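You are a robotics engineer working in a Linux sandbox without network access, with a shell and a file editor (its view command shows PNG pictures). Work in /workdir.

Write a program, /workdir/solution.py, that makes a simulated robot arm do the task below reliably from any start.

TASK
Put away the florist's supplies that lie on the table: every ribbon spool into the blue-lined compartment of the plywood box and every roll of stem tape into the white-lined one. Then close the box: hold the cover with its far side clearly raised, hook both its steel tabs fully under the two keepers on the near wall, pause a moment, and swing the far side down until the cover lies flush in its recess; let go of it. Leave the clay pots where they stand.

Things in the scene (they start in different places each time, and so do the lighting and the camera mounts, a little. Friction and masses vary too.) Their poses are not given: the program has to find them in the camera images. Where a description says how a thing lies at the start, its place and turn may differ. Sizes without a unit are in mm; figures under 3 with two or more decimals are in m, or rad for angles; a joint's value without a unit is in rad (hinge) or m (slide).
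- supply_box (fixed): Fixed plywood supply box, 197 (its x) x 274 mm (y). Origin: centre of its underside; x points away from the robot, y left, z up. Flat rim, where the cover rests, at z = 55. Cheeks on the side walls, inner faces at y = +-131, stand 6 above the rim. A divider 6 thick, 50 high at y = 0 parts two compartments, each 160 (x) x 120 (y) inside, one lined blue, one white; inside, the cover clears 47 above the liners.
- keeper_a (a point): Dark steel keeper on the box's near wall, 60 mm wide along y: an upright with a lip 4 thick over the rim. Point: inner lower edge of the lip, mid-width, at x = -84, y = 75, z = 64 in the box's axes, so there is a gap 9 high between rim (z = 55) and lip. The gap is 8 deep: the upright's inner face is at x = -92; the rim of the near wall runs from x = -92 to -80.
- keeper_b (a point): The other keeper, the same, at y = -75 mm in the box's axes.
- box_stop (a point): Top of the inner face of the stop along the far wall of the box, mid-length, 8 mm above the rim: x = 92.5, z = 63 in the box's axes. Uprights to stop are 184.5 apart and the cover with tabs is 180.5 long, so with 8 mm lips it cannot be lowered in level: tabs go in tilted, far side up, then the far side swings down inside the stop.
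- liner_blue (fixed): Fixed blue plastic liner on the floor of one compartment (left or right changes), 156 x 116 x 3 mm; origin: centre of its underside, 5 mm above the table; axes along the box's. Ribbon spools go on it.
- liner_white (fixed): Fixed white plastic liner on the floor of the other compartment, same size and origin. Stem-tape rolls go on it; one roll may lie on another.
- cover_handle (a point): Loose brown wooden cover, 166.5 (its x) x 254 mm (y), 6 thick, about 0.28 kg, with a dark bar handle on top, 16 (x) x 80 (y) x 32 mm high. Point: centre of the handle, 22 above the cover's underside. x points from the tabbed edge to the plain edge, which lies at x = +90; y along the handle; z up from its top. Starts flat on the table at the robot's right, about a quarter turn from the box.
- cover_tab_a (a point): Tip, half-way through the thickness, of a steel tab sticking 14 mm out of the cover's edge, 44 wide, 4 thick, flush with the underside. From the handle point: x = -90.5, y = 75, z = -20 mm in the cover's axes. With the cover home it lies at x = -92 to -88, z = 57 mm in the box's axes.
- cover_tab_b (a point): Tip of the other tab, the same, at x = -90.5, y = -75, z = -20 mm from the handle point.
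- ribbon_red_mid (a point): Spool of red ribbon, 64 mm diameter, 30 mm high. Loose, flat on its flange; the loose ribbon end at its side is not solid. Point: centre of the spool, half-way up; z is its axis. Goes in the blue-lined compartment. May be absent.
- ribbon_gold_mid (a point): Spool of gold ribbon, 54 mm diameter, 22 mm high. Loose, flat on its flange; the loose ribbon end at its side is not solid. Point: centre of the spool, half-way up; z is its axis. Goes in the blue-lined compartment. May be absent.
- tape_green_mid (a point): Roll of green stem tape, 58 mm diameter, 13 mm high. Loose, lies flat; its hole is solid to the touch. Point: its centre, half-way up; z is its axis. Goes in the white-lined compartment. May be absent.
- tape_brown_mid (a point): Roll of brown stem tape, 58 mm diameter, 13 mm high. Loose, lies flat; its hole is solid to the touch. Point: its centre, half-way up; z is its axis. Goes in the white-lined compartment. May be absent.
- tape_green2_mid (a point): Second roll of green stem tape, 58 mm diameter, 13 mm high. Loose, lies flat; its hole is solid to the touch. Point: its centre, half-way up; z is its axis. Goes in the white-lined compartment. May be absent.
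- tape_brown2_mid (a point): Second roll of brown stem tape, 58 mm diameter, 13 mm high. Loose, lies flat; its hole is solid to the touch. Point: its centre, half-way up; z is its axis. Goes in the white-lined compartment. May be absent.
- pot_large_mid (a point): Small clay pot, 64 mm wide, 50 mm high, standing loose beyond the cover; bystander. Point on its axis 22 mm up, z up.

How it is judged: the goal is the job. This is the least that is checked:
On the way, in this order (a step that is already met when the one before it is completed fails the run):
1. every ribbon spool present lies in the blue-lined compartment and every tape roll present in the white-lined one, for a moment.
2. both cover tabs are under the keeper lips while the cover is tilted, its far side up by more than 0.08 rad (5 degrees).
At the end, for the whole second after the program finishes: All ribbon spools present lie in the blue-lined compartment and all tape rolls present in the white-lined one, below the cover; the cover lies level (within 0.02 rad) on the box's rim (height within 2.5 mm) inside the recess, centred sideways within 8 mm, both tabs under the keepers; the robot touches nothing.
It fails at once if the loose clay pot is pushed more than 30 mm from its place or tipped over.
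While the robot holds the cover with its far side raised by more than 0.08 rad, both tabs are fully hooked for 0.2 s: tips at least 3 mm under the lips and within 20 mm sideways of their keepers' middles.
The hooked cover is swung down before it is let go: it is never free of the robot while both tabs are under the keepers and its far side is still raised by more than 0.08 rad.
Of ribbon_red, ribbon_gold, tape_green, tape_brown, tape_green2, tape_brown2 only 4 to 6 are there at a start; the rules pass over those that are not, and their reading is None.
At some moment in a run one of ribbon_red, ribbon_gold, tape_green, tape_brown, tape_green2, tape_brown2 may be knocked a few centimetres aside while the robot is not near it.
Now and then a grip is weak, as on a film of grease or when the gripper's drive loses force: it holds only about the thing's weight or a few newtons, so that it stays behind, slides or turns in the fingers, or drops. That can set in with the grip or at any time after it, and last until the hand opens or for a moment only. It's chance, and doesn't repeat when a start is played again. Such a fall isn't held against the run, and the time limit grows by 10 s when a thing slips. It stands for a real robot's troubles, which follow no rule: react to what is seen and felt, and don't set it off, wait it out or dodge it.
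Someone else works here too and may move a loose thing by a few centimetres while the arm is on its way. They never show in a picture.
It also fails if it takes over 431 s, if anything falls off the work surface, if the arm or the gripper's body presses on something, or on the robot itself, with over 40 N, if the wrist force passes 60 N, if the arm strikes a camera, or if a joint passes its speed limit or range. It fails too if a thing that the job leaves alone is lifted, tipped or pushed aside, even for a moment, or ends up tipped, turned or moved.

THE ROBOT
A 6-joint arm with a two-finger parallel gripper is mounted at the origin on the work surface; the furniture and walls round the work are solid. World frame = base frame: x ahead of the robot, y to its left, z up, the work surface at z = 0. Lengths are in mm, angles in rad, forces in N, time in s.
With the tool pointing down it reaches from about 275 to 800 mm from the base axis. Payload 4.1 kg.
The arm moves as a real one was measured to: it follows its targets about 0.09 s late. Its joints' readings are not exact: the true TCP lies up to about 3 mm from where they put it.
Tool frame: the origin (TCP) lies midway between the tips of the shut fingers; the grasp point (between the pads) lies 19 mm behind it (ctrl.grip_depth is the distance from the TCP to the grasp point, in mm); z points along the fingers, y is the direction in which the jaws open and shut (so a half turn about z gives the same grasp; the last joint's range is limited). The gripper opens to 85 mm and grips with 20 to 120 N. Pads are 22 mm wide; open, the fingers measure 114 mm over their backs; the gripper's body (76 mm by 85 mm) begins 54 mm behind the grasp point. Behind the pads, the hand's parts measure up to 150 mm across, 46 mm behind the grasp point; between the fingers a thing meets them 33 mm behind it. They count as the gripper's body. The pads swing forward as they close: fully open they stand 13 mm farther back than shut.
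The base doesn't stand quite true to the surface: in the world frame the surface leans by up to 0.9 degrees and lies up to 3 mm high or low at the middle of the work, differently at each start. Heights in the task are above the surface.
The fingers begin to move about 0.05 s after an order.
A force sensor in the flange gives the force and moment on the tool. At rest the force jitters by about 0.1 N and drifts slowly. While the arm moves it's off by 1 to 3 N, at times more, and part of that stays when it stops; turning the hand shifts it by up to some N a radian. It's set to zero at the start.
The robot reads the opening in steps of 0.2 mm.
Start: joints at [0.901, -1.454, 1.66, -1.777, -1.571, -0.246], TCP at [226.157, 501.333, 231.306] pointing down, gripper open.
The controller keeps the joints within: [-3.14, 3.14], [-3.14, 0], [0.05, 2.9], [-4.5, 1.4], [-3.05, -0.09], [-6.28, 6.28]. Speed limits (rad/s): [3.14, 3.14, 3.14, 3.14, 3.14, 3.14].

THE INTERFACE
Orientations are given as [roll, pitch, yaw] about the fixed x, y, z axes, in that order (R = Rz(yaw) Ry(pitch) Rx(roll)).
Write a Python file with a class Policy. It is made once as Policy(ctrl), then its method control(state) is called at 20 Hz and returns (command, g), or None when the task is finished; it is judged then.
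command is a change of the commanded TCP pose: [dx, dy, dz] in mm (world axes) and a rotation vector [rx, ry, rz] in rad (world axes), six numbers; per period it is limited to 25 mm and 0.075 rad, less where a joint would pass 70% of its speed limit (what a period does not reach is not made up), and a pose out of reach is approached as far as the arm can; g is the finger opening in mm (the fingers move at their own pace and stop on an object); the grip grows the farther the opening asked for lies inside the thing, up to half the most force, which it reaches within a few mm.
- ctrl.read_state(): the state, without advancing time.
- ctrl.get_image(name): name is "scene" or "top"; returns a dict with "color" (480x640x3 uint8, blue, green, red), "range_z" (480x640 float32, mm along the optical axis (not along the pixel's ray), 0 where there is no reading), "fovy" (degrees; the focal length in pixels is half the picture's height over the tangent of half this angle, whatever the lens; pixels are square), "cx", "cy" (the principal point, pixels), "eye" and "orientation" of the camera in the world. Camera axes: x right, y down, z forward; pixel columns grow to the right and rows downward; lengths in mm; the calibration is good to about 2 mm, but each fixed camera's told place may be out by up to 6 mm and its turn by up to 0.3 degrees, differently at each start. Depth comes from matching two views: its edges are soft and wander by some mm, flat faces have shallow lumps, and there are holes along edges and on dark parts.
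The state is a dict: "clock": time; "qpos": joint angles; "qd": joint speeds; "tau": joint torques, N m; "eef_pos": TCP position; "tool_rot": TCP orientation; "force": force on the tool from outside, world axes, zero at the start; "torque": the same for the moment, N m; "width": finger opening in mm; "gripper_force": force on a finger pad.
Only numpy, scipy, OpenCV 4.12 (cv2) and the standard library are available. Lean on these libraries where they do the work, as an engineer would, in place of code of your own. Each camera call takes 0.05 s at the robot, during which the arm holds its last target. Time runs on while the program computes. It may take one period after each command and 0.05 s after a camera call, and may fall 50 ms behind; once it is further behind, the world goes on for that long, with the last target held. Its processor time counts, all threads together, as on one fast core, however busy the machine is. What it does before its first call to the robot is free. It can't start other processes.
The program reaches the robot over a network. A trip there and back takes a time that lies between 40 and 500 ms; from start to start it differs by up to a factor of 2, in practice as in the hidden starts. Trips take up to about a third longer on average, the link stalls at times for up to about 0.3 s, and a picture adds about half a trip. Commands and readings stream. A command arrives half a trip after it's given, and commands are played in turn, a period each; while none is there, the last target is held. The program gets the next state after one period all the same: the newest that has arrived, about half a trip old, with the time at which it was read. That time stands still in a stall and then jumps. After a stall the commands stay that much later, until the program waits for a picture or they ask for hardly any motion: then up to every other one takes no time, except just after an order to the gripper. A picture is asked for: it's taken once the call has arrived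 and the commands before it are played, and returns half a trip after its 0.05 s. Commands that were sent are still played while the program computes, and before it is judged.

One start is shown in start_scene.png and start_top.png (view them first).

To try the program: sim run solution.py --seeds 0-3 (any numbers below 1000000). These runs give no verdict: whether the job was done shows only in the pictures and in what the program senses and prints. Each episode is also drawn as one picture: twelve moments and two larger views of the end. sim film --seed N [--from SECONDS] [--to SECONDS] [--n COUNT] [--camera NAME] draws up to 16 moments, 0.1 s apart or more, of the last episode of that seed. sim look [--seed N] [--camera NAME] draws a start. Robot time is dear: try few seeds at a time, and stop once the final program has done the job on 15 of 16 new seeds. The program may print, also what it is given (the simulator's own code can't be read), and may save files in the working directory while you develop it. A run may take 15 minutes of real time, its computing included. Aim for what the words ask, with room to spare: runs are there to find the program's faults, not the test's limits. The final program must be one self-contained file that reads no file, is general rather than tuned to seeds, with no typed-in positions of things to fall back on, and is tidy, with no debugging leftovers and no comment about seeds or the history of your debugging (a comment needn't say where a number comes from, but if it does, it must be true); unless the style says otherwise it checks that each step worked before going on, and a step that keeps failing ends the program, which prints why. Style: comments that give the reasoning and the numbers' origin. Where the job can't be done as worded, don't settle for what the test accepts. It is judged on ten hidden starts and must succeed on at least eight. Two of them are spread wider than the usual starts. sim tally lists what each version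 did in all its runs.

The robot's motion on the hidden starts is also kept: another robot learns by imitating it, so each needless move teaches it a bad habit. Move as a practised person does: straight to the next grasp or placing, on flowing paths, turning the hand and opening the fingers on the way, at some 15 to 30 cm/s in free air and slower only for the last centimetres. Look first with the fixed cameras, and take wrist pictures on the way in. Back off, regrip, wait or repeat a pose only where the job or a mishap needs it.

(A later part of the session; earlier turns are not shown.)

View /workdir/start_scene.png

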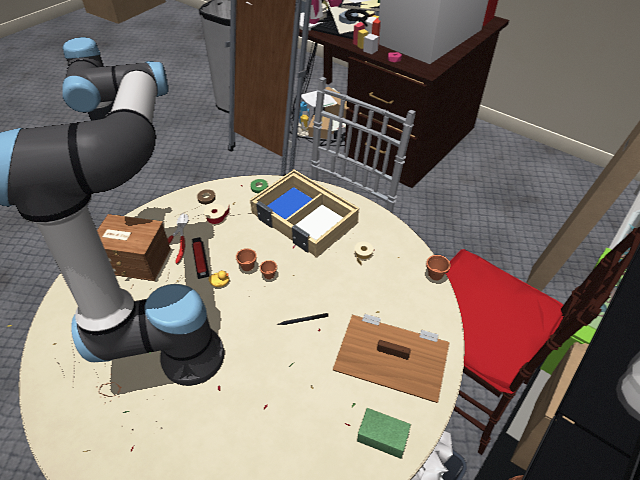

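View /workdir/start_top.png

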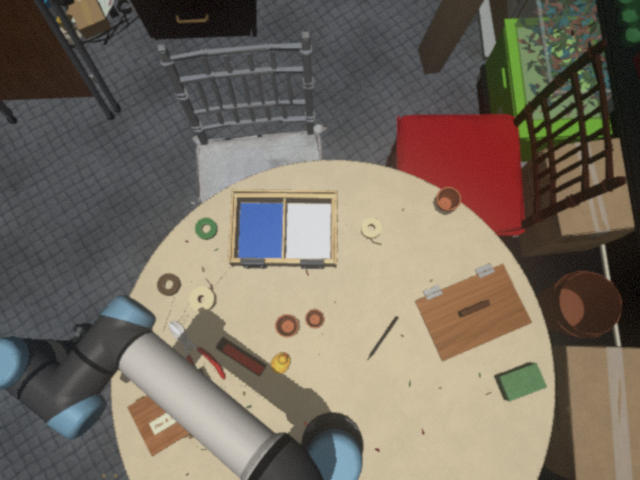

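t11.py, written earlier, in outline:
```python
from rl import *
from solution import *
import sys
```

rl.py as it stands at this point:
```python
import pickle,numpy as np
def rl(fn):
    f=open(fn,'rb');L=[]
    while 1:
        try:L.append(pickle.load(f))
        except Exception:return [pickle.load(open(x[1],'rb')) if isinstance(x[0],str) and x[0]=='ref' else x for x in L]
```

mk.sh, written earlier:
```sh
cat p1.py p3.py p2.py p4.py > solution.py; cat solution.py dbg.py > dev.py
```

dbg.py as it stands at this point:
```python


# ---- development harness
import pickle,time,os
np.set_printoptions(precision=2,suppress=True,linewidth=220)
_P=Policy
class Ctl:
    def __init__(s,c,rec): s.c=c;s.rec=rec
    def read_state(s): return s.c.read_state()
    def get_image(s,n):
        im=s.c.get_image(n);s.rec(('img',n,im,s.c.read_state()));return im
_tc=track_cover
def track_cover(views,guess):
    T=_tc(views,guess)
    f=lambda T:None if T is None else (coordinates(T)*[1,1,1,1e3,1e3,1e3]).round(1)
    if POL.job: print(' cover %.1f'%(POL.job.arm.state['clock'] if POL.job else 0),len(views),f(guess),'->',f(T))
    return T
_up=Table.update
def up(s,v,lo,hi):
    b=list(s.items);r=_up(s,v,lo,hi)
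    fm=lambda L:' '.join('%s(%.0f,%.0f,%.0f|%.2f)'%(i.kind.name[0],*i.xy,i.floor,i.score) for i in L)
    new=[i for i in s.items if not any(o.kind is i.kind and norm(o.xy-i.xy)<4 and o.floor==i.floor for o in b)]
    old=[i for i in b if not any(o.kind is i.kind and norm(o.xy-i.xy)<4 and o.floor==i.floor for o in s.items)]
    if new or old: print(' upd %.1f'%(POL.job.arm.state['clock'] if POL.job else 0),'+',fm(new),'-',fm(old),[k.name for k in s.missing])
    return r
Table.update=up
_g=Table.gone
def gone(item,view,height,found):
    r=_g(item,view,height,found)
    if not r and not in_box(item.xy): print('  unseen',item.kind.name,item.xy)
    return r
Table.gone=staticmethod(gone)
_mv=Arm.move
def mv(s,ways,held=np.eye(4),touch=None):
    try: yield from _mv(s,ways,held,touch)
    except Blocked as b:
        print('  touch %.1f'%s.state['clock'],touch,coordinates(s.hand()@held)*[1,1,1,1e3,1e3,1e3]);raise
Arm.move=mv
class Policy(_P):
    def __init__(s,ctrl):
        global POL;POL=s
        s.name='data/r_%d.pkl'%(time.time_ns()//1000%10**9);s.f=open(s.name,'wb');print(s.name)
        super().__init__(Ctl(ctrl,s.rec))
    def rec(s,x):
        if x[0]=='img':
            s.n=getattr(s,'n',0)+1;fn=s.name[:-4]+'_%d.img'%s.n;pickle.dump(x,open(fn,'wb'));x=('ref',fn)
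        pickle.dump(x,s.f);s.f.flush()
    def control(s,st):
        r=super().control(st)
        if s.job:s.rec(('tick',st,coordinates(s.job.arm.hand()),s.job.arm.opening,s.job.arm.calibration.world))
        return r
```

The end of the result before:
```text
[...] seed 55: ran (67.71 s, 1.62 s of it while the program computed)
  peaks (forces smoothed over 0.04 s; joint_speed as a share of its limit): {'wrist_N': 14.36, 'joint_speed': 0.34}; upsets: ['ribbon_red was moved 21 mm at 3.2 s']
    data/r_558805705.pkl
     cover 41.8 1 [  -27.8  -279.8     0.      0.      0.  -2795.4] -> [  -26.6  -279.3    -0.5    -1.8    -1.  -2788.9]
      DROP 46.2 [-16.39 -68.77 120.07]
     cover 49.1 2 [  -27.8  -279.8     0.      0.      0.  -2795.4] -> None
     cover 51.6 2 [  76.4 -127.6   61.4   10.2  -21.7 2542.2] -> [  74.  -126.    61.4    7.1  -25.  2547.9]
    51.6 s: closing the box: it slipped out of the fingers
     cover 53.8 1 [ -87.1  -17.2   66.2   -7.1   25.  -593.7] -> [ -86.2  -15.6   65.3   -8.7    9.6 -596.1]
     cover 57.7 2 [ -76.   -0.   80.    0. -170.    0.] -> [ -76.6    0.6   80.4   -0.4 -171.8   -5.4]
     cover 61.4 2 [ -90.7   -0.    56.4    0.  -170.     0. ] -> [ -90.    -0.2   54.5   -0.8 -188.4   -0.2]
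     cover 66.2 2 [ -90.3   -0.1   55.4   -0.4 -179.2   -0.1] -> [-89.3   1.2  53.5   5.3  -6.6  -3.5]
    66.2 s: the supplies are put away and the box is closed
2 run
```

```bash
cd /workdir; sed -i "s/(time.time_ns()\/\/1000%10\*\*9)/(time.time_ns()%10**12)/" dbg.py; sim film --seed 54 --from 26 --to 35 --n 9 --camera scene; ls -t pics | head -1
```

```text
picture: /workdir/pics/part_1_54.png
part_1_54.png
```

View /workdir/pics/part_1_54.png

```bash
cd /workdir; sh mk.sh; sim run dev.py --seeds 54 | grep -v -e drawn -e ' cover '
```

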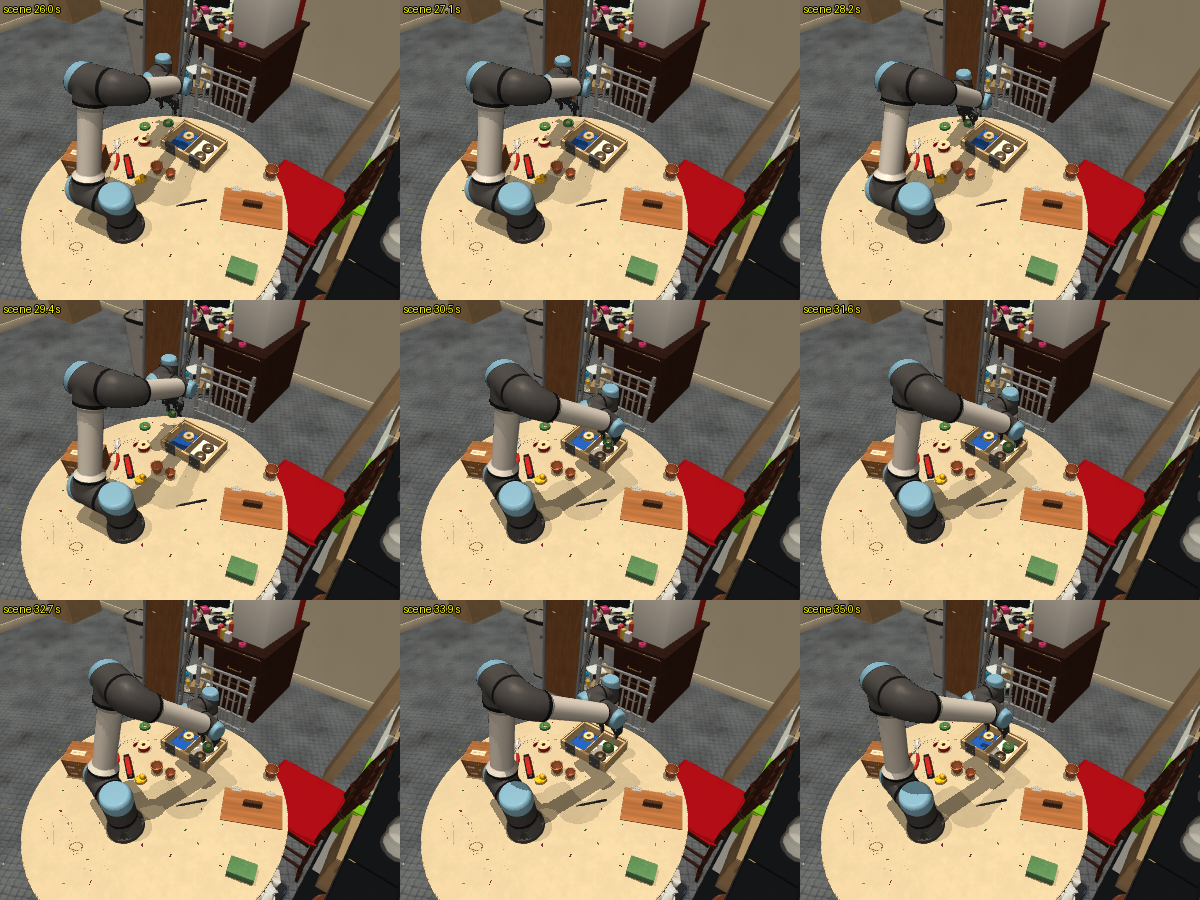

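```text
seed 54: ran (74.14 s, 1.78 s of it while the program computed)
  peaks (forces smoothed over 0.04 s; joint_speed as a share of its limit): {'wrist_N': 15.36, 'joint_speed': 0.37}; upsets: ['ribbon_red was moved 30 mm at 3.6 s', 'ribbon_red knocked at 27.0 s']
  printed:
    data/r_700233845080.pkl
     upd 0.0 + t(-112,344,0|0.88) t(-32,309,0|0.85) t(65,226,0|0.85) t(125,-291,0|0.82) r(-96,253,0|0.51) g(-18,212,0|0.45) -  []
      unseen tape roll [-31.25 309.04]
     upd 18.8 +  - r(-96,252,0|0.58) ['red spool']
     upd 27.8 + r(-150,202,0|0.55) -  []
    27.8 s: putting away: the fingers closed to 54 mm, not 64
    55.2 s: closing the box: it slipped out of the fingers
    72.6 s: the supplies are put away and the box is closed
1 run
```

```bash
cd /workdir; cat > t18.py <<'E'
from t11 import *
cal,V,L=replay('data/r_700233845080.pkl')
I=[x for x in L if x[0]=='img'];vs=[View(c,x[2]) for c,x in zip(cal.cameras,I[:2])];tb=Table(cal,vs)
print([(round(t,1),n) for t,n,v in V[:14]])
for x in [x for x in L if x[0]=='tick' and 18<x[1]['clock']<28][::12]:print(round(x[1]['clock'],1),x[2][:3],x[3])
row=[]
for t,n,v in V:
    if n=='top' and 18<t<23:
        r=tb.relief(v)-tb.ground;im=cv2.applyColorMap(np.clip(np.nan_to_num(r+5)/40*255,0,255).astype(np.uint8),cv2.COLORMAP_TURBO);im[np.isnan(r)]=0
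        row+=[cv2.resize(im[::-1,::-1],(900,560),interpolation=0),cv2.resize(v.colour[130:410,80:530].astype(np.uint8),(900,560))]
cv2.imwrite('a.png',np.hstack(row[:2]))
E
python3 t18.py
```

View /workdir/a.png

```text
[(1.0, 'scene'), (4.6, 'top'), (5.2, 'scene'), (7.0, 'top'), (12.2, 'scene'), (13.9, 'top'), (18.8, 'scene'), (22.1, 'top'), (25.4, 'scene'), (26.3, 'top'), (27.8, 'scene'), (29.9, 'scene'), (31.6, 'top'), (36.4, 'scene')]
18.0 [-17.9 211.3  87. ] 76.0
19.3 [-18.1 211.1  87. ] 76.0
19.9 [-18.3 210.9  87. ] 76.0
20.5 [-18.5 210.8  77.5] 76.0
21.1 [-18.5 210.8   7.6] 44.0
22.5 [-18.3 210.3  56.8] 44.0
23.1 [  9.5 136.2 102.6] 44.0
23.7 [36.8 63.5 62.9] 44.0
24.3 [37.  63.  26.3] 61.0
25.6 [36.8 63.1 34.9] 54.0
26.8 [34.3 61.4 86.9] 72.0
```

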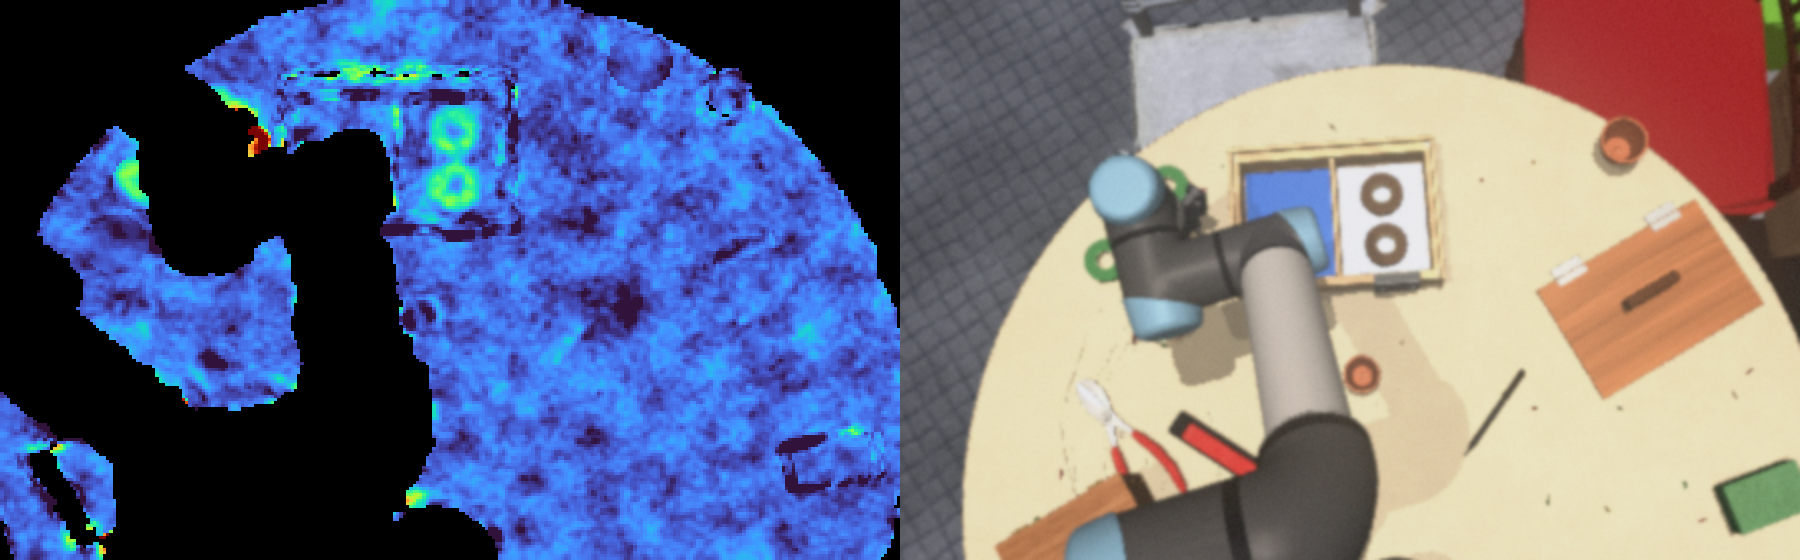

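```bash
cd /workdir; cat > rp.py <<'E'
from rl import *
import sys,solution as S
np.set_printoptions(precision=1,suppress=True)
L=rl(sys.argv[1]);I=iter([x for x in L if x[0]=='img']);T=[x[1] for x in L if x[0]=='tick']
class C:
    def get_image(s,n): s.x=next(I);assert s.x[1]==n;return s.x[2]
    def read_state(s): return s.x[3]
c=S.Job.choose
def ch(s,items):
    r=c(s,items);print('%.1f'%s.arm.state['clock'],'choose',r.kind.name,r.xy,r.floor,r.top,r.lean,[(i.kind.name[0],i.xy.round(),round(i.top),i.lean.any()) for i in s.table.items]);return r
S.Job.choose=ch
p=S.Policy(C())
for st in T[:int(sys.argv[2])]: p.control(st)
E
python3 rp.py data/r_700233845080.pkl 420 2>&1 | tail -4
```

```text
  File "/workdir/rp.py", line 10, in ch
    r=c(s,items);print('%.1f'%s.arm.state['clock'],'choose',r.kind.name,r.xy,r.floor,r.top,r.lean,[(i.kind.name[0],i.xy.round(),round(i.top),i.lean.any()) for i in s.table.items]);return r
                                                                                                                                ~~~~~^^^^^^^
ValueError: cannot convert float NaN to integer
```

```bash
cd /workdir; wc -l p?.py; cat p3.py
```

```bash
cd /workdir; cat p4.py
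```

```text
  548 p1.py
   64 p2.py
  197 p3.py
  447 p4.py
   12 pk.py
 1268 total


def in_box(xy):
    return (abs(xy) < INSIDE + 10).all()


def outline_points():
    """Points (x, y, top) all over the tops of the box's blocks."""
    return np.vstack([[(x, y, high[2]) for x in np.linspace(low[0], high[0], int(high[0] - low[0]) // 4 + 2)
                       for y in np.linspace(low[1], high[1], int(high[1] - low[1]) // 4 + 2)] for low, high in BOX_BLOCKS])


class Table:
    """What lies where: the supplies, and a relief of everything else."""
    GRID = 4.0
    WALLS = outline_points()

    def __init__(self, calibration, views):
        self.blue_side = calibration.blue_side
        p = views[0].cloud()[::4, ::4].reshape(-1, 3)
        p = p[abs(p[:, 2]) < 5]
        robot = apply(calibration.world, p)
        p = p[(norm(robot[:, :2], axis=1) < 850) & (robot[:, 0] > 0), :2]  # the surface within reach
        self.low, self.high = p.min(0), p.max(0)
        self.plan = self.low + self.GRID * np.moveaxis(np.indices(((self.high - self.low) / self.GRID).astype(int)), 0, -1)
        self.items, self.missing = [], []
        for view in views:
            self.update(view, self.low, self.high)
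        self.missing = []
        items = self.tops(10) > 0
        self.ground, second = (np.where(items, 0, self.relief(view)) for view in views)
        heights = np.where(np.isnan(self.ground), second, self.ground)
        self.clutter = np.dstack([self.plan, heights])[(heights > 6) & (abs(self.plan) > (110, 150)).any(2)]

    def relief(self, view):
        """Mean height in each cell of the plan; NaN where the arm hides it."""
        p = view.cloud()
        arm = cv2.dilate((p[..., 2] > 140).astype(np.uint8), np.ones((11, 11), np.uint8))
        p = p[(arm == 0) & (p[..., 2] > -15)]
        shape = self.plan.shape[:2]
        cell = np.rint((p[:, :2] - self.low) / self.GRID).astype(int)
        inside = ((cell >= 0) & (cell < shape)).all(1)
        index = np.ravel_multi_index(cell[inside].T, shape)
        total, count = (cv2.GaussianBlur(np.bincount(index, w, shape[0] * shape[1]).reshape(shape).astype(float), (3, 3), 0)
                        for w in (p[inside, 2], None))
        return total / np.where(count > 0.3, count, np.nan)

    def tops(self, margin):
        """The known items' top in each cell of the plan."""
        tops = np.zeros(self.plan.shape[:2])
        for item in self.items:
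            tops = np.maximum(tops, item.top * (norm(self.plan - item.xy, axis=2) < item.kind.radius + margin))
        return tops

    def side_for(self, kind):
        return self.blue_side if kind.spool else -self.blue_side

    def stowed(self, item):
        return in_box(item.xy) and item.xy[1] * self.side_for(item.kind) > 20 and item.top < RIM - 3

    def to_do(self):
        """The items to choose the next from: whatever blocks a compartment comes first."""
        loose = [item for item in self.items if not self.stowed(item)]
        blocking = [item for item in loose if in_box(item.xy)]
        for item in loose:
            if not blocking and not self.fits(item):
                blocking = [other for other in self.items if self.stowed(other) and other.kind.spool == item.kind.spool]
        return blocking or loose

    def fits(self, item):
        return self.plan_place(item)[1] + item.kind.height < RIM - 3

    def take(self, item):
        self.items = [other for other in self.items if other is not item]

    def update(self, view, low, high):
        """Bring the list of items up to date between two plan corners.  Returns those seen."""
        height = view.cloud()[..., 2].copy()
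        found = []
        if not (in_box(low) and in_box(high)):
            found += [item for kind in (TAPE, GOLD, RED) for item in rings(view, height, kind, 0, low, high)
                      if (abs(item.xy) > (110, 150)).any()]
        a, b = np.maximum(low, 22 - INSIDE), np.minimum(high, INSIDE - 22)
        if (a < b).all():
            for kind, layers in ((TAPE, 3), (GOLD, 2), (RED, 1)):
                for layer in range(layers):
                    found += rings(view, height, kind, LINER + layer * TAPE.height, a, b)
        # Clutter scores up to 0.3 as a roll and a clear roll over 0.5; a weak one counts only if expected.
        found = strongest([new for new in found if new.kind.spool or new.score > 0.42
                           or new.score > 0.32 and any(old.kind is TAPE and norm(old.xy - new.xy) < 60 for old in self.items)])
        fresh, seen, kept = list(found), [], []
        for old in self.items:
            twin = next((new for new in fresh if new.kind is old.kind and abs(new.floor - old.floor) < 5
                         and norm(new.xy - old.xy) < 10), None)
            if twin:
                fresh = [new for new in fresh if new is not twin]
                # Within the pictures' error, which is larger for a half-hidden item, it has not moved.
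                agree = norm(twin.xy - old.xy) < 6 or twin.score < 0.6 * old.score
                seen.append(twin._replace(xy=(twin.xy + old.xy) / 2) if agree else twin)
            elif (old.xy > low).all() and (old.xy < high).all() and self.gone(old, view, height, found):
                self.missing.append(old.kind)
            else:
                kept.append(old)
        for new in fresh:
            if new.kind in self.missing:
                self.missing.remove(new.kind)
        self.items = kept + seen + fresh
        return seen + fresh

    @staticmethod
    def gone(item, view, height, found):
        """An item that was not found is gone only if its place is taken or seen to be empty."""
        if any(norm(new.xy - item.xy) < 45 and new.floor < item.top - 5 for new in found):
            return True
        face = np.c_[item.xy + 0.7 * item.kind.radius * COMPASS, np.full(len(COMPASS), item.top)]
        z = sample(height, view.camera.project(face)[None], cv2.INTER_NEAREST)[0]
        return not item.lean.any() and np.mean(z < item.top - 8) > 0.5

    def find_tumbled(self, view, hand):
        """Look for missing items that lie aslant, as bumps that the first picture did not have."""
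        if not self.missing:
            return
        relief = self.relief(view)
        rise = relief - np.maximum(self.ground, self.tops(4))
        if hand[2] < 140:  # its fingers would pass for a bump
            rise[norm(self.plan - hand[:2], axis=2) < 90] = 0
        for bump in blobs(cv2.morphologyEx((rise > 7).astype(np.uint8), cv2.MORPH_OPEN, np.ones((2, 2))), 30):
            points = np.c_[self.plan[bump], relief[bump]]
            colours = sample(view.colour, view.camera.project(points)[None])[0]
            clay_or_wood = np.mean(colours[:, 2] > 1.45 * colours[:, 1]) > 0.6  # a pot or the cover, moved
            if not self.missing or clay_or_wood or not 40 < fit_rectangle(points)[1][1] < 85:
                continue
            kind = self.missing.pop()
            xy = points[:, :2].mean(0)
            floor, top = LINER * in_box(xy), np.percentile(points[:, 2], 97) + 2
            # A disc tilted by a stands 2 r sin a + h cos a high, and slopes along its short axis.
            diagonal = complex(2 * kind.radius, kind.height)
            tilt = np.arcsin(min((top - floor) / abs(diagonal), 1)) - np.angle(diagonal)
            normal = fit_plane(points, (15, 8))[:2, 2]
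            if tilt > 0.7:
                short = np.linalg.eigh(np.cov(points[:, :2].T))[1][:, 0]
                normal = short * np.copysign(1, short @ normal)
            lean = max(tilt, 0.1) * np.array([-normal[1], normal[0]]) / norm(normal)
            self.items.append(Item(kind, xy, floor, top, 0.0, lean))

    def room(self, xy, tips, opening, yaws, ignore=None):
        """Least sideways distance from the hand, with its fingertips at that height, to anything."""
        rims = [np.c_[item.xy + item.kind.radius * COMPASS, np.full(len(COMPASS), item.top)]
                for item in self.items if item is not ignore]
        p = np.vstack([self.WALLS, self.clutter, *rims]) - (*xy, tips)
        p = p[(norm(p[:, :2], axis=1) < 110) & (p[:, 2] > -2)]
        # The hand's half sizes against height above the tips: from the description, and from
        # lowering it beside a wall of the box.  2 mm are added to the height for its error.
        across = np.interp(p[:, 2] + 2, [30, 40, 62, 66], [11, 20, 20, 38])
        along = np.interp(p[:, 2] + 2, [35, 40, 43, 48], [14.5, 18, 23, 32.5]) + opening / 2
        q = (p[:, 0] + 1j * p[:, 1]) * np.exp(-1j * np.asarray(yaws))[:, None]
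        return np.maximum(abs(q.real) - across, abs(q.imag) - along).min(1, initial=50)

    def plan_grasp(self, item):
        """Room, yaw, opening and fingertip height of the best grasp.

        Jaws across the box (yaw 0) need no turn before placing, so that is preferred wherever
        it leaves 10 mm of room.  A tilted item is held by its level diameter.
        """
        tips = (item.floor + item.top + item.kind.height) / 2 - item.kind.bite  # top - bite, if it lies flat
        yaws = np.linspace(-np.pi / 2, np.pi / 2, 25)
        if item.lean.any():
            tips = min(tips, (item.floor + item.top) / 2 - 2)
            level = nearest_turn(np.arctan2(item.lean[1], item.lean[0]) - np.pi / 2, 0, np.pi)
            yaws = level + np.linspace(-1, 1, 7) * min(0.12 / norm(item.lean), 1)
        options = []
        for spare in (11, 8, 5):  # on each side of the item
            opening = min(2 * (item.kind.radius + spare), 85)
            rooms = self.room(item.xy, tips, opening, yaws, item)
            options += [(min(room, spare - 1) - 1.5 * abs(yaw), room, yaw, opening) for room, yaw in zip(rooms, yaws)]
        return *max(options)[1:], tips

    def plan_place(self, item):
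        """Place and floor height for an item in its compartment.

        Two places, 37 mm before and behind the middle, leave 11 mm or more all round.  Rolls go
        two deep.  Other places are used only when something has fallen or been moved there.
        """
        kind, middle = item.kind, 63 * self.side_for(item.kind)
        inside = [other for other in self.items if in_box(other.xy) and other.xy[1] * middle > 0]
        reach = INSIDE[0] - kind.radius - 3
        places = [(x, middle + y) for x in (37, -37, reach, -reach, 0) for y in (0, 7, -7)]
        places += [(np.clip(other.xy[0], -reach, reach), np.clip(other.xy[1], middle - 9, middle + 9)) for other in inside]
        options = []
        for rank, place in enumerate(np.array(places, float)):
            under = max((other for other in inside if norm(other.xy - place) < other.kind.radius + kind.radius + 2),
                        key=lambda other: other.top, default=None)
            floor = under.top if under else LINER
            off_centre = norm(under.xy - place) if under else 0
            options.append((floor + min(off_centre, 25) * (off_centre > 4) + 0.1 * rank, rank, floor))
        _, rank, floor = min(options)
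        return np.array(places[rank]), floor
```

```text


class Mishap(Exception):
    """A step went wrong in a way that another try may mend."""


class Blocked(Mishap):
    """The hand met more force than the move allowed."""


class Arm:
    """Moves and pictures.  Methods that take time are generators of one command per period."""
    CAMERAS = ("top", "scene")

    def __init__(self, ctrl):
        self.ctrl = ctrl
        images = [ctrl.get_image(name) for name in self.CAMERAS]
        self.first_views = [View(Camera(image), image) for image in images]
        self.calibration = Calibration(self.first_views)
        self.state = ctrl.read_state()
        self.target = self.measured()  # the commanded hand, in the robot's axes
        self.opening = 85.0
        self.least_width = 0.0  # fingers that close past this have lost what they held
        self.calibrate(self.first_views[1:])  # at the start the cap is outside the top picture

    def measured(self):
        return pose(self.state["eef_pos"], self.state["tool_rot"]) @ FLIP

    def hand(self):
        """The commanded hand in the box's axes."""
        return inv(self.calibration.world) @ self.target

    def report(self, text):
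        print(f"{self.state['clock']:.1f} s: {text}")

    def calibrate(self, views):
        link = self.measured() @ FLIP @ pose(rpy=(0, 0, -self.state["qpos"][5]))  # the cap does not turn with the tool
        if sum(self.calibration.sight_cap(view, link) for view in views):
            self.calibration.solve()

    def command(self, target):
        turn = Rotation.from_matrix(target[:3, :3] @ self.target[:3, :3].T).as_rotvec()
        change = np.r_[target[:3, 3] - self.target[:3, 3], turn]
        self.target = target
        return change, self.opening

    def wait(self, seconds):
        for _ in range(round(seconds / PERIOD)):
            yield self.command(self.target)

    def move(self, ways, held=np.eye(4), touch=None):
        """Take the frame `held` (given in the hand) through waypoints, watching force and grip.

        `touch` is the change of force that ends a slow move.  Other moves stop at 30 N, well
        above the sensor's drift and the 15 N with which closing fingers press on the table.
        """
        world, unheld = self.calibration.world, inv(held)
        start = coordinates(self.hand() @ held)
        start[5] = nearest_turn(start[5], ways[0].at[5])
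        path, legs = trajectory(start, ways)
        rest, limit = (np.array(self.state["force"]), touch) if touch else (np.zeros(3), 30.0)

        def go(at):
            return self.command(world @ pose(at[:3], at[3:]) @ unheld)

        for k, leg in enumerate(legs):
            if k and norm(self.state["force"] - rest) > limit:
                # The commands run ahead of the readings: take back what was sent since the touch.
                back = coordinates(inv(world) @ self.measured() @ held)
                back[5] = nearest_turn(back[5], path[k, 5])
                yield from map(go, trajectory(path[k - 1], [Way(back, NEAR)])[0])
                raise Blocked(f"something is in the way at {back[:3].round()}")
            if k and self.state["width"] < self.least_width:
                for step in k - 1 + np.cumsum([0.8, 0.6, 0.4, 0.2]):  # brake along the path
                    yield go([np.interp(step, range(len(path)), column) for column in path.T])
                raise Mishap("it slipped out of the fingers")
            if leg and ways[leg - 1].opening is not None:
                self.opening = ways[leg - 1].opening
            yield go(path[k])

    def look(self, *names, settle=0.1):
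        """Pictures with the arm at rest.  Each is also a sighting of the cap for the calibration."""
        yield from self.wait(settle)  # the arm follows 0.09 s late
        views = [View(self.calibration.cameras[self.CAMERAS.index(name)], self.ctrl.get_image(name)) for name in names]
        self.state = self.ctrl.read_state()
        if norm(self.measured()[:3, 3] - self.target[:3, 3]) < 0.7:  # else the reading is not of that moment
            self.calibrate(views)
        return views

    def grip(self, size):
        """Close on a thing of this size.  Returns a top picture, taken while the fingers settle."""
        for may_repeat in (True, False):
            closing = 0.1 + (self.opening - size) / 170  # the fingers were timed at 170 mm/s
            self.opening = size - 10  # far enough inside for the full 60 N, and for a loss to show
            view, = yield from self.look("top", settle=closing)
            for _ in range(20):  # after a stall of the link the reading may still be an old one
                if self.state["gripper_force"] > 1 or self.state["width"] < size - 9:
                    break
                yield from self.wait(PERIOD)
            # Gripping with their very tips, the fingers flex and read up to 5 mm less than the size.
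            if abs(self.state["width"] - size) > 7:
                raise Mishap(f"the fingers closed to {self.state['width']:.0f} mm, not {size:.0f}")
            if self.state["gripper_force"] > 30 or not may_repeat:
                break
            self.report(f"the grip is weak ({self.state['gripper_force']:.0f} N); gripping again")
            yield from self.release(size + 10)
        self.least_width = size - 8
        return view

    def release(self, opening):
        self.least_width, self.opening = 0.0, opening
        yield from self.wait(0.15)


# ------------------------------------------------------------------------------------ job

TRAVEL = 95.0  # height of the TCP or of a carried item on the way: 27 above the keepers
CORNER = 60.0  # radius of the arcs between rising, crossing and sinking
HOVER = 65.0   # this far above an item, the near finger is out of the scene camera's view of it

# Poses of the cover.  At 0.17 rad its far side is up by 30 mm; the tabs then pass between the
# wall's edge and the lip's at z = 55 to 60, and fit at the back of the keepers at 55 to 58.7.
# The heights aim a little low: touching the rim shows that the pictures put the cover 0.5 mm low.
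TILT = -0.17
STAND_OFF = (-76.0, 0, 80.0, 0, TILT, 0)  # 8 mm before the lips, 20 above the cheeks
MOUTH = (-78.0, 0, 57.2, 0, TILT, 0)
HOOKED = (-90.7, 0, 56.4, 0, TILT, 0)     # the uprights are at x = -92
LEVEL = (-90.5, 0, 56.2, 0, 0, 0)         # the far edge passes the stop with 2.5 mm to spare
PRESSED = (-90.5, 0, 53.2, 0, 0, 0)       # below the rim by more than the heights' error


class Job:
    def __init__(self, ctrl):
        self.arm = Arm(ctrl)
        self.table = Table(self.arm.calibration, self.arm.first_views)
        self.cover = self.arm.calibration.cover
        self.first_grasp = True
        self.looked_again = False  # the last look was a thorough one, with the arm out of the way
        self.was_hooked = False

    def run(self):
        # Seven steps do it when all goes well; the rest are for slips and things that get moved.
        mishap = "the supplies do not stay in their places"
        for _ in range(20):
            to_do = self.table.to_do()
            try:
                if to_do:
                    yield from self.put_away(self.choose(to_do))
                else:
                    yield from self.close_box()
                    self.arm.report("the supplies are put away and the box is closed")
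                    return
            except Mishap as latest:
                mishap = latest
                self.arm.report(f"{'putting away' if to_do else 'closing the box'}: {mishap}")
        raise Failure(f"too many tries; at the last, {mishap}")

    # -- getting about and looking

    def travel(self, goal, opening=None):
        """One arc from where the hand is to a pose; it turns and opens while it is high."""
        here = coordinates(self.arm.hand())
        joints = self.arm.state["qpos"]
        here[5] = nearest_turn(here[5], joints[0] - joints[5])  # the true turn, so the last joint never winds up
        if norm(goal[:2] - here[:2]) > 40 or abs(goal[5] - here[5]) > 0.3:
            ways = [Way(lifted(here, TRAVEL), FAST, CORNER, opening), Way(lifted(goal, TRAVEL), FAST, CORNER)]
        else:
            ways = [Way(lifted(here, goal[2]), FAST, 20, opening)]
        yield from self.arm.move(ways + [Way(goal)])
        if opening is not None:
            self.arm.opening = opening

    def step_aside(self, xy):
        """Take the arm out of the cameras' view of a place: 0.6 rad round the base, to the right."""
        world = self.arm.calibration.world
        x, y, _ = apply(world, (*xy, 0))
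        bearing = np.arctan2(y, x) - 0.6
        aside = apply(inv(world), (500 * np.cos(bearing), 500 * np.sin(bearing), 0))
        yield from self.travel(np.r_[aside[:2], 140, 0, 0, coordinates(self.arm.hand())[5]])

    def survey(self, view):
        self.table.update(view, self.table.low, self.table.high)

    def survey_from_top(self, view):
        self.survey(view)
        self.table.find_tumbled(view, self.arm.hand()[:3, 3])
        # What is now neither on the table nor sticking out of the box lies under its fellows.
        self.table.missing.clear()

    def look_again(self, xy):
        yield from self.step_aside(xy)
        self.survey_from_top(*(yield from self.arm.look("top")))
        self.looked_again = True

    def find_lost(self):
        """Mostly it has stayed behind, where the scene camera sees it without the arm moving away."""
        here = coordinates(self.arm.hand())
        if here[2] < TRAVEL - 20:
            yield from self.travel(lifted(here, TRAVEL))
        self.survey(*(yield from self.arm.look("scene")))
        if self.table.missing:
            yield from self.look_again((0, min(here[1], -60)))

    # -- spools and rolls

    def choose(self, items):
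        """The top of a pile, else the nearest item with room for the fingers; that frees its neighbours."""
        hand = self.arm.hand()[:2, 3]
        return min(items, key=lambda item: (-item.floor, -min(self.table.plan_grasp(item)[0], 6), norm(item.xy - hand)))

    def put_away(self, item):
        arm, table = self.arm, self.table
        item, yaw, tips = yield from self.approach(item)
        size = 2 * item.kind.radius
        z = tips - tip_rise(size)  # the tips come forward as they close

        def over(xy, height, turn=0):
            return np.r_[xy, height, 0, 0, turn]

        try:
            yield from arm.move([Way(over(item.xy, arm.hand()[2, 3], yaw), FAST, 15),
                                 Way(over(item.xy, item.top, yaw)), Way(over(item.xy, z, yaw), NEAR)])
            view = yield from arm.grip(size)
            table.take(item)
            table.update(view, -INSIDE, INSIDE)
            table.find_tumbled(view, arm.hand()[:3, 3])
            if not table.fits(item):
                raise Mishap(f"the place for the {item.kind.name} is taken")
            xy, floor = table.plan_place(item)
            # A slip in the last half second is not known in time, and the empty fingers would come
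            # down hard on the fallen item.  So they stop just above where its top would then be,
            # which lets it go 9 to 11 mm above its floor.
            down = z + floor + max(item.kind.height - tips, 4 - item.floor) + 0.7
            high = TRAVEL + max(z - item.floor, 0)
            yield from arm.move([Way(over(item.xy, high, yaw), FAST, self.corner(item.xy, item.kind)),
                                 Way(over(xy, high), FAST, self.corner(xy, item.kind)),
                                 Way(over(xy, down + 25)), Way(over(xy, down), NEAR)])
        except Mishap:
            table.take(item)
            table.missing.append(item.kind)
            yield from arm.release(size + 8)
            yield from self.find_lost()
            raise
        table.items.append(Item(item.kind, xy, floor, floor + item.kind.height))  # the next top picture checks it
        yield from arm.release(size + 7)

    def approach(self, item):
        """Go above an item and look once more, as things get moved.  Returns it, the yaw and the tips' height."""
        arm, table = self.arm, self.table
        _, yaw, opening, _ = table.plan_grasp(item)
        yield from self.travel(np.r_[item.xy, item.top + HOVER, 0, 0, yaw], opening)
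        # The first time the top camera must see the cap too, or the table's height is too uncertain.
        views = yield from arm.look(*(("top", "scene") if self.first_grasp else ("scene",)))
        sure, self.looked_again, self.first_grasp = self.looked_again, False, False
        if not in_box(item.xy) and not item.lean.any():  # the scene camera sees little of the box's floor
            seen = [other for other in table.update(views[-1], item.xy - 80, item.xy + 80)
                    if other.kind is item.kind and not in_box(other.xy)]
            if seen:
                item = min(seen, key=lambda other: norm(other.xy - item.xy))
            elif not (sure and any(other is item for other in table.items)):
                yield from self.look_again(item.xy)
                raise Mishap(f"the {item.kind.name} is not seen under the hand")
        room, yaw, arm.opening, tips = table.plan_grasp(item)
        if room < 1:
            why = f"there is no room for the fingers round the {item.kind.name}"
            if sure:
                raise Failure(why)
            yield from self.look_again(item.xy)
            raise Mishap(why)
        return item, yaw, tips

    @staticmethod
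    def corner(xy, kind):
        """The roundest corner above a place that keeps the item off the box.

        At a depth d below the path's top, a corner of radius r has strayed (sqrt r - sqrt d)^2.
        """
        free = max(norm(Table.WALLS[:, :2] - xy, axis=1).min() - kind.radius - 4, 0)
        return min((np.sqrt(TRAVEL - BOX_TOP) + np.sqrt(free)) ** 2, CORNER)

    # -- the cover

    def close_box(self):
        arm = self.arm
        held = yield from self.grasp_cover()
        try:
            yield from self.carry_cover(held)
            for tries_left in (3, 2, 1, 0):
                try:
                    held = yield from self.measure_hold(held, sideways=1.0)
                    held = yield from self.hook(held)
                    yield from self.swing_down(held)
                    break
                except Blocked as blocked:
                    arm.report(f"fitting the cover: {blocked}")
                    yield from arm.move(self.way_out(arm.hand() @ held), held)
                    if not tries_left:
                        raise Failure("the cover will not go under the keepers and into its recess")
        except Mishap:
            yield from self.let_go_of_cover()
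            if not (self.was_hooked and self.is_closed()):  # it may have slipped straight into place
                raise
        else:
            yield from self.let_go_of_cover()
            if not self.is_closed():
                raise Mishap("the cover is not seated")

    def grasp_cover(self):
        """Take the handle, after a last look at it and at the supplies.  Returns the cover's pose in the hand."""
        arm = self.arm
        # The jaws close along the cover's x, whichever way round is the smaller turn.  The tips
        # stay 7 mm above the board, so the pads hold the top 25 mm of the handle.
        turn = coordinates(self.cover)[5] - coordinates(arm.hand())[5]
        grasp = pose((HANDLE[0], 0, 13), (0, 0, -np.copysign(np.pi / 2, turn)))

        def above(height):
            return coordinates(self.cover @ grasp @ pose((0, 0, height)))

        yield from self.travel(above(65), 50)
        try:
            cover = track_cover((yield from arm.look("scene")), self.cover)
            if cover is None:
                raise Mishap("the cover is not seen under the hand")
            if norm(gap(self.cover, cover) * SCALE) > 8:  # else the earlier sight, with two cameras, is the better
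                self.cover = self.settled(cover)
            yield from arm.move([Way(above(60), FAST, 15), Way(above(25)), Way(above(0), NEAR)])
            view = yield from arm.grip(HANDLE_WIDTH)
        except Mishap:
            yield from self.let_go_of_cover()
            raise
        if self.cover[2, 3] < 20:  # it lies on the table, so the box is open to view
            self.survey_from_top(view)
            if self.table.to_do():
                yield from arm.release(50)
                raise Mishap("not all supplies are in their places yet")
        return inv(grasp)

    def carry_cover(self, held):
        """Bring the cover before the keepers, turning and tilting it on the way."""
        x, y, z, _, _, yaw = coordinates(self.cover)
        if x < -81 and abs(y) < 30 and 50 < z < 62 and abs(yaw) < 0.3:  # fallen with its tabs under the lips
            yield from self.arm.move(self.way_out(self.cover), held)
            return
        # The path is the handle's, so the cover turns about its middle, 90 mm above the table.
        a, b = (coordinates(T @ pose(HANDLE)) for T in (self.cover, pose(STAND_OFF[:3], STAND_OFF[3:])))
        high = max(a[2] + 45, b[2] + 12)
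        ways = [Way(lifted(a, high), FAST, 55), Way(lifted(b, high), FAST, 40), Way(b)]
        yield from self.arm.move(ways, held @ pose(HANDLE))

    @staticmethod
    def settled(cover):
        """A cover found within the pictures' error of the table is taken to lie flat on it."""
        x, y, _, roll, pitch, yaw = coordinates(cover)
        flat = abs(apply(cover, BOARD)[2] - BOARD[2]) < 4 and np.hypot(roll, pitch) < 0.04
        return pose((x, y, 0), (0, 0, yaw)) if flat else cover

    @staticmethod
    def way_out(cover):
        """Waypoints that unhook the cover: far side up, tabs out, up to the stand-off."""
        x, y, z, roll, _, yaw = coordinates(cover)
        return [Way((x, y, z + 0.5, roll, TILT, yaw), 30, 3), Way((max(x, MOUTH[0]), y, z + 1, roll, TILT, yaw), 20, 3),
                Way(STAND_OFF, 50)]

    def measure_hold(self, held, sideways):
        """The cover's pose in the hand, from both cameras, whose own errors cancel against the box.

        Pictures and kinematics are each good to about 1 mm, so they are averaged, unless they
        differ by more than that explains: then the cover has slid and the pictures count alone.
        `sideways` is their share along the handle, where the jaws do not centre the cover.
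        """
        views = yield from self.arm.look("top", "scene")
        expected = self.arm.hand() @ held
        cover = track_cover(views, expected)
        if cover is None or self.arm.state["width"] < self.arm.least_width:
            raise Mishap("the cover is not seen in the hand")
        change = gap(expected, cover)
        if (abs(change) < (3, 6, 3, 0.02, 0.025, 0.02)).all():
            change *= (0.5, sideways, 0.5, 0.5, 0.5, 0.5)
        self.cover = expected @ nudge(change)
        return held @ nudge(change)

    def hook(self, held):
        """Slide the tabs under the lips and pause there; the pause's pictures check the result.

        Held tabs give way at 6 to 8 N/mm (measured), so at 8 mm/s a collision stays under 40 N.
        """
        ways = [Way(STAND_OFF, 50, 10), Way(lifted(MOUTH, MOUTH[2] + 6), 50), Way(MOUTH, 12, 2), Way(HOOKED, 8)]
        try:
            yield from self.arm.move(ways, held, touch=7)
        except Blocked:
            if (self.arm.hand() @ held)[0, 3] > -88.5:  # else it has met the uprights: fully home
                raise
        held = yield from self.measure_hold(held, sideways=0.5)
        x, _, z, _, pitch, yaw = coordinates(self.cover)
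        if x + 75 * abs(yaw) > -88 or z > 60.5 or pitch > -0.11:
            raise Blocked(f"the tabs are not hooked: x = {x:.1f}, z = {z:.1f}, tilt {-pitch:.2f}")
        self.was_hooked = True
        return held

    def swing_down(self, held):
        """Turn the cover about its tabs until level, then set it on the rim.

        Only the last third of the swing can meet the stop or a cheek, so that part is slow.
        Flat on the rim the cover is stiffer, 17 N/mm (measured), hence 3 mm/s at the end.
        """
        yield from self.arm.move([Way((*LEVEL[:4], TILT / 3, 0), 40), Way(LEVEL, 16)], held, touch=14)
        with suppress(Blocked):  # the rim takes the weight
            yield from self.arm.move([Way(PRESSED, 3)], held, touch=3.5)

    def let_go_of_cover(self):
        """Open, rise clear of the handle and see where the cover lies."""
        arm = self.arm
        yield from arm.release(45)
        yield from arm.move([Way(coordinates(arm.hand() @ pose((0, 0, 50))))])
        cover = track_cover((yield from arm.look("top", "scene")), self.cover)
        for place in (arm.hand()[:2, 3], (0, 600)):  # the second takes the arm to the box's left
            if cover is None:
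                yield from self.step_aside(place)
                cover = find_cover((yield from arm.look("top", "scene")))
        if cover is None:
            raise Failure("the cover cannot be found")
        self.cover = self.settled(cover)

    def is_closed(self):
        """On a cheek it would lie 3 mm high and 0.024 rad aslant, on the stop 4 mm and 0.044 rad."""
        x, y, _, roll, pitch, yaw = coordinates(self.cover)
        lift = apply(self.cover, BOARD)[2] - BOARD[2] - RIM
        in_recess = x < -85.5 and abs(y) < 7 and abs(yaw) < 0.06
        return in_recess and -4 < lift < 2.2 and abs(roll) < 0.017 and abs(pitch) < 0.032


class Policy:
    def __init__(self, ctrl):
        self.ctrl = ctrl
        self.job = self.steps = None

    def control(self, state):
        try:
            if self.job is None:
                self.job = Job(self.ctrl)
                self.steps = self.job.run()
            else:
                self.job.arm.state = state
            return next(self.steps, None)
        except Failure as failure:
            print(f"Stopped: {failure}.")
            return None
```

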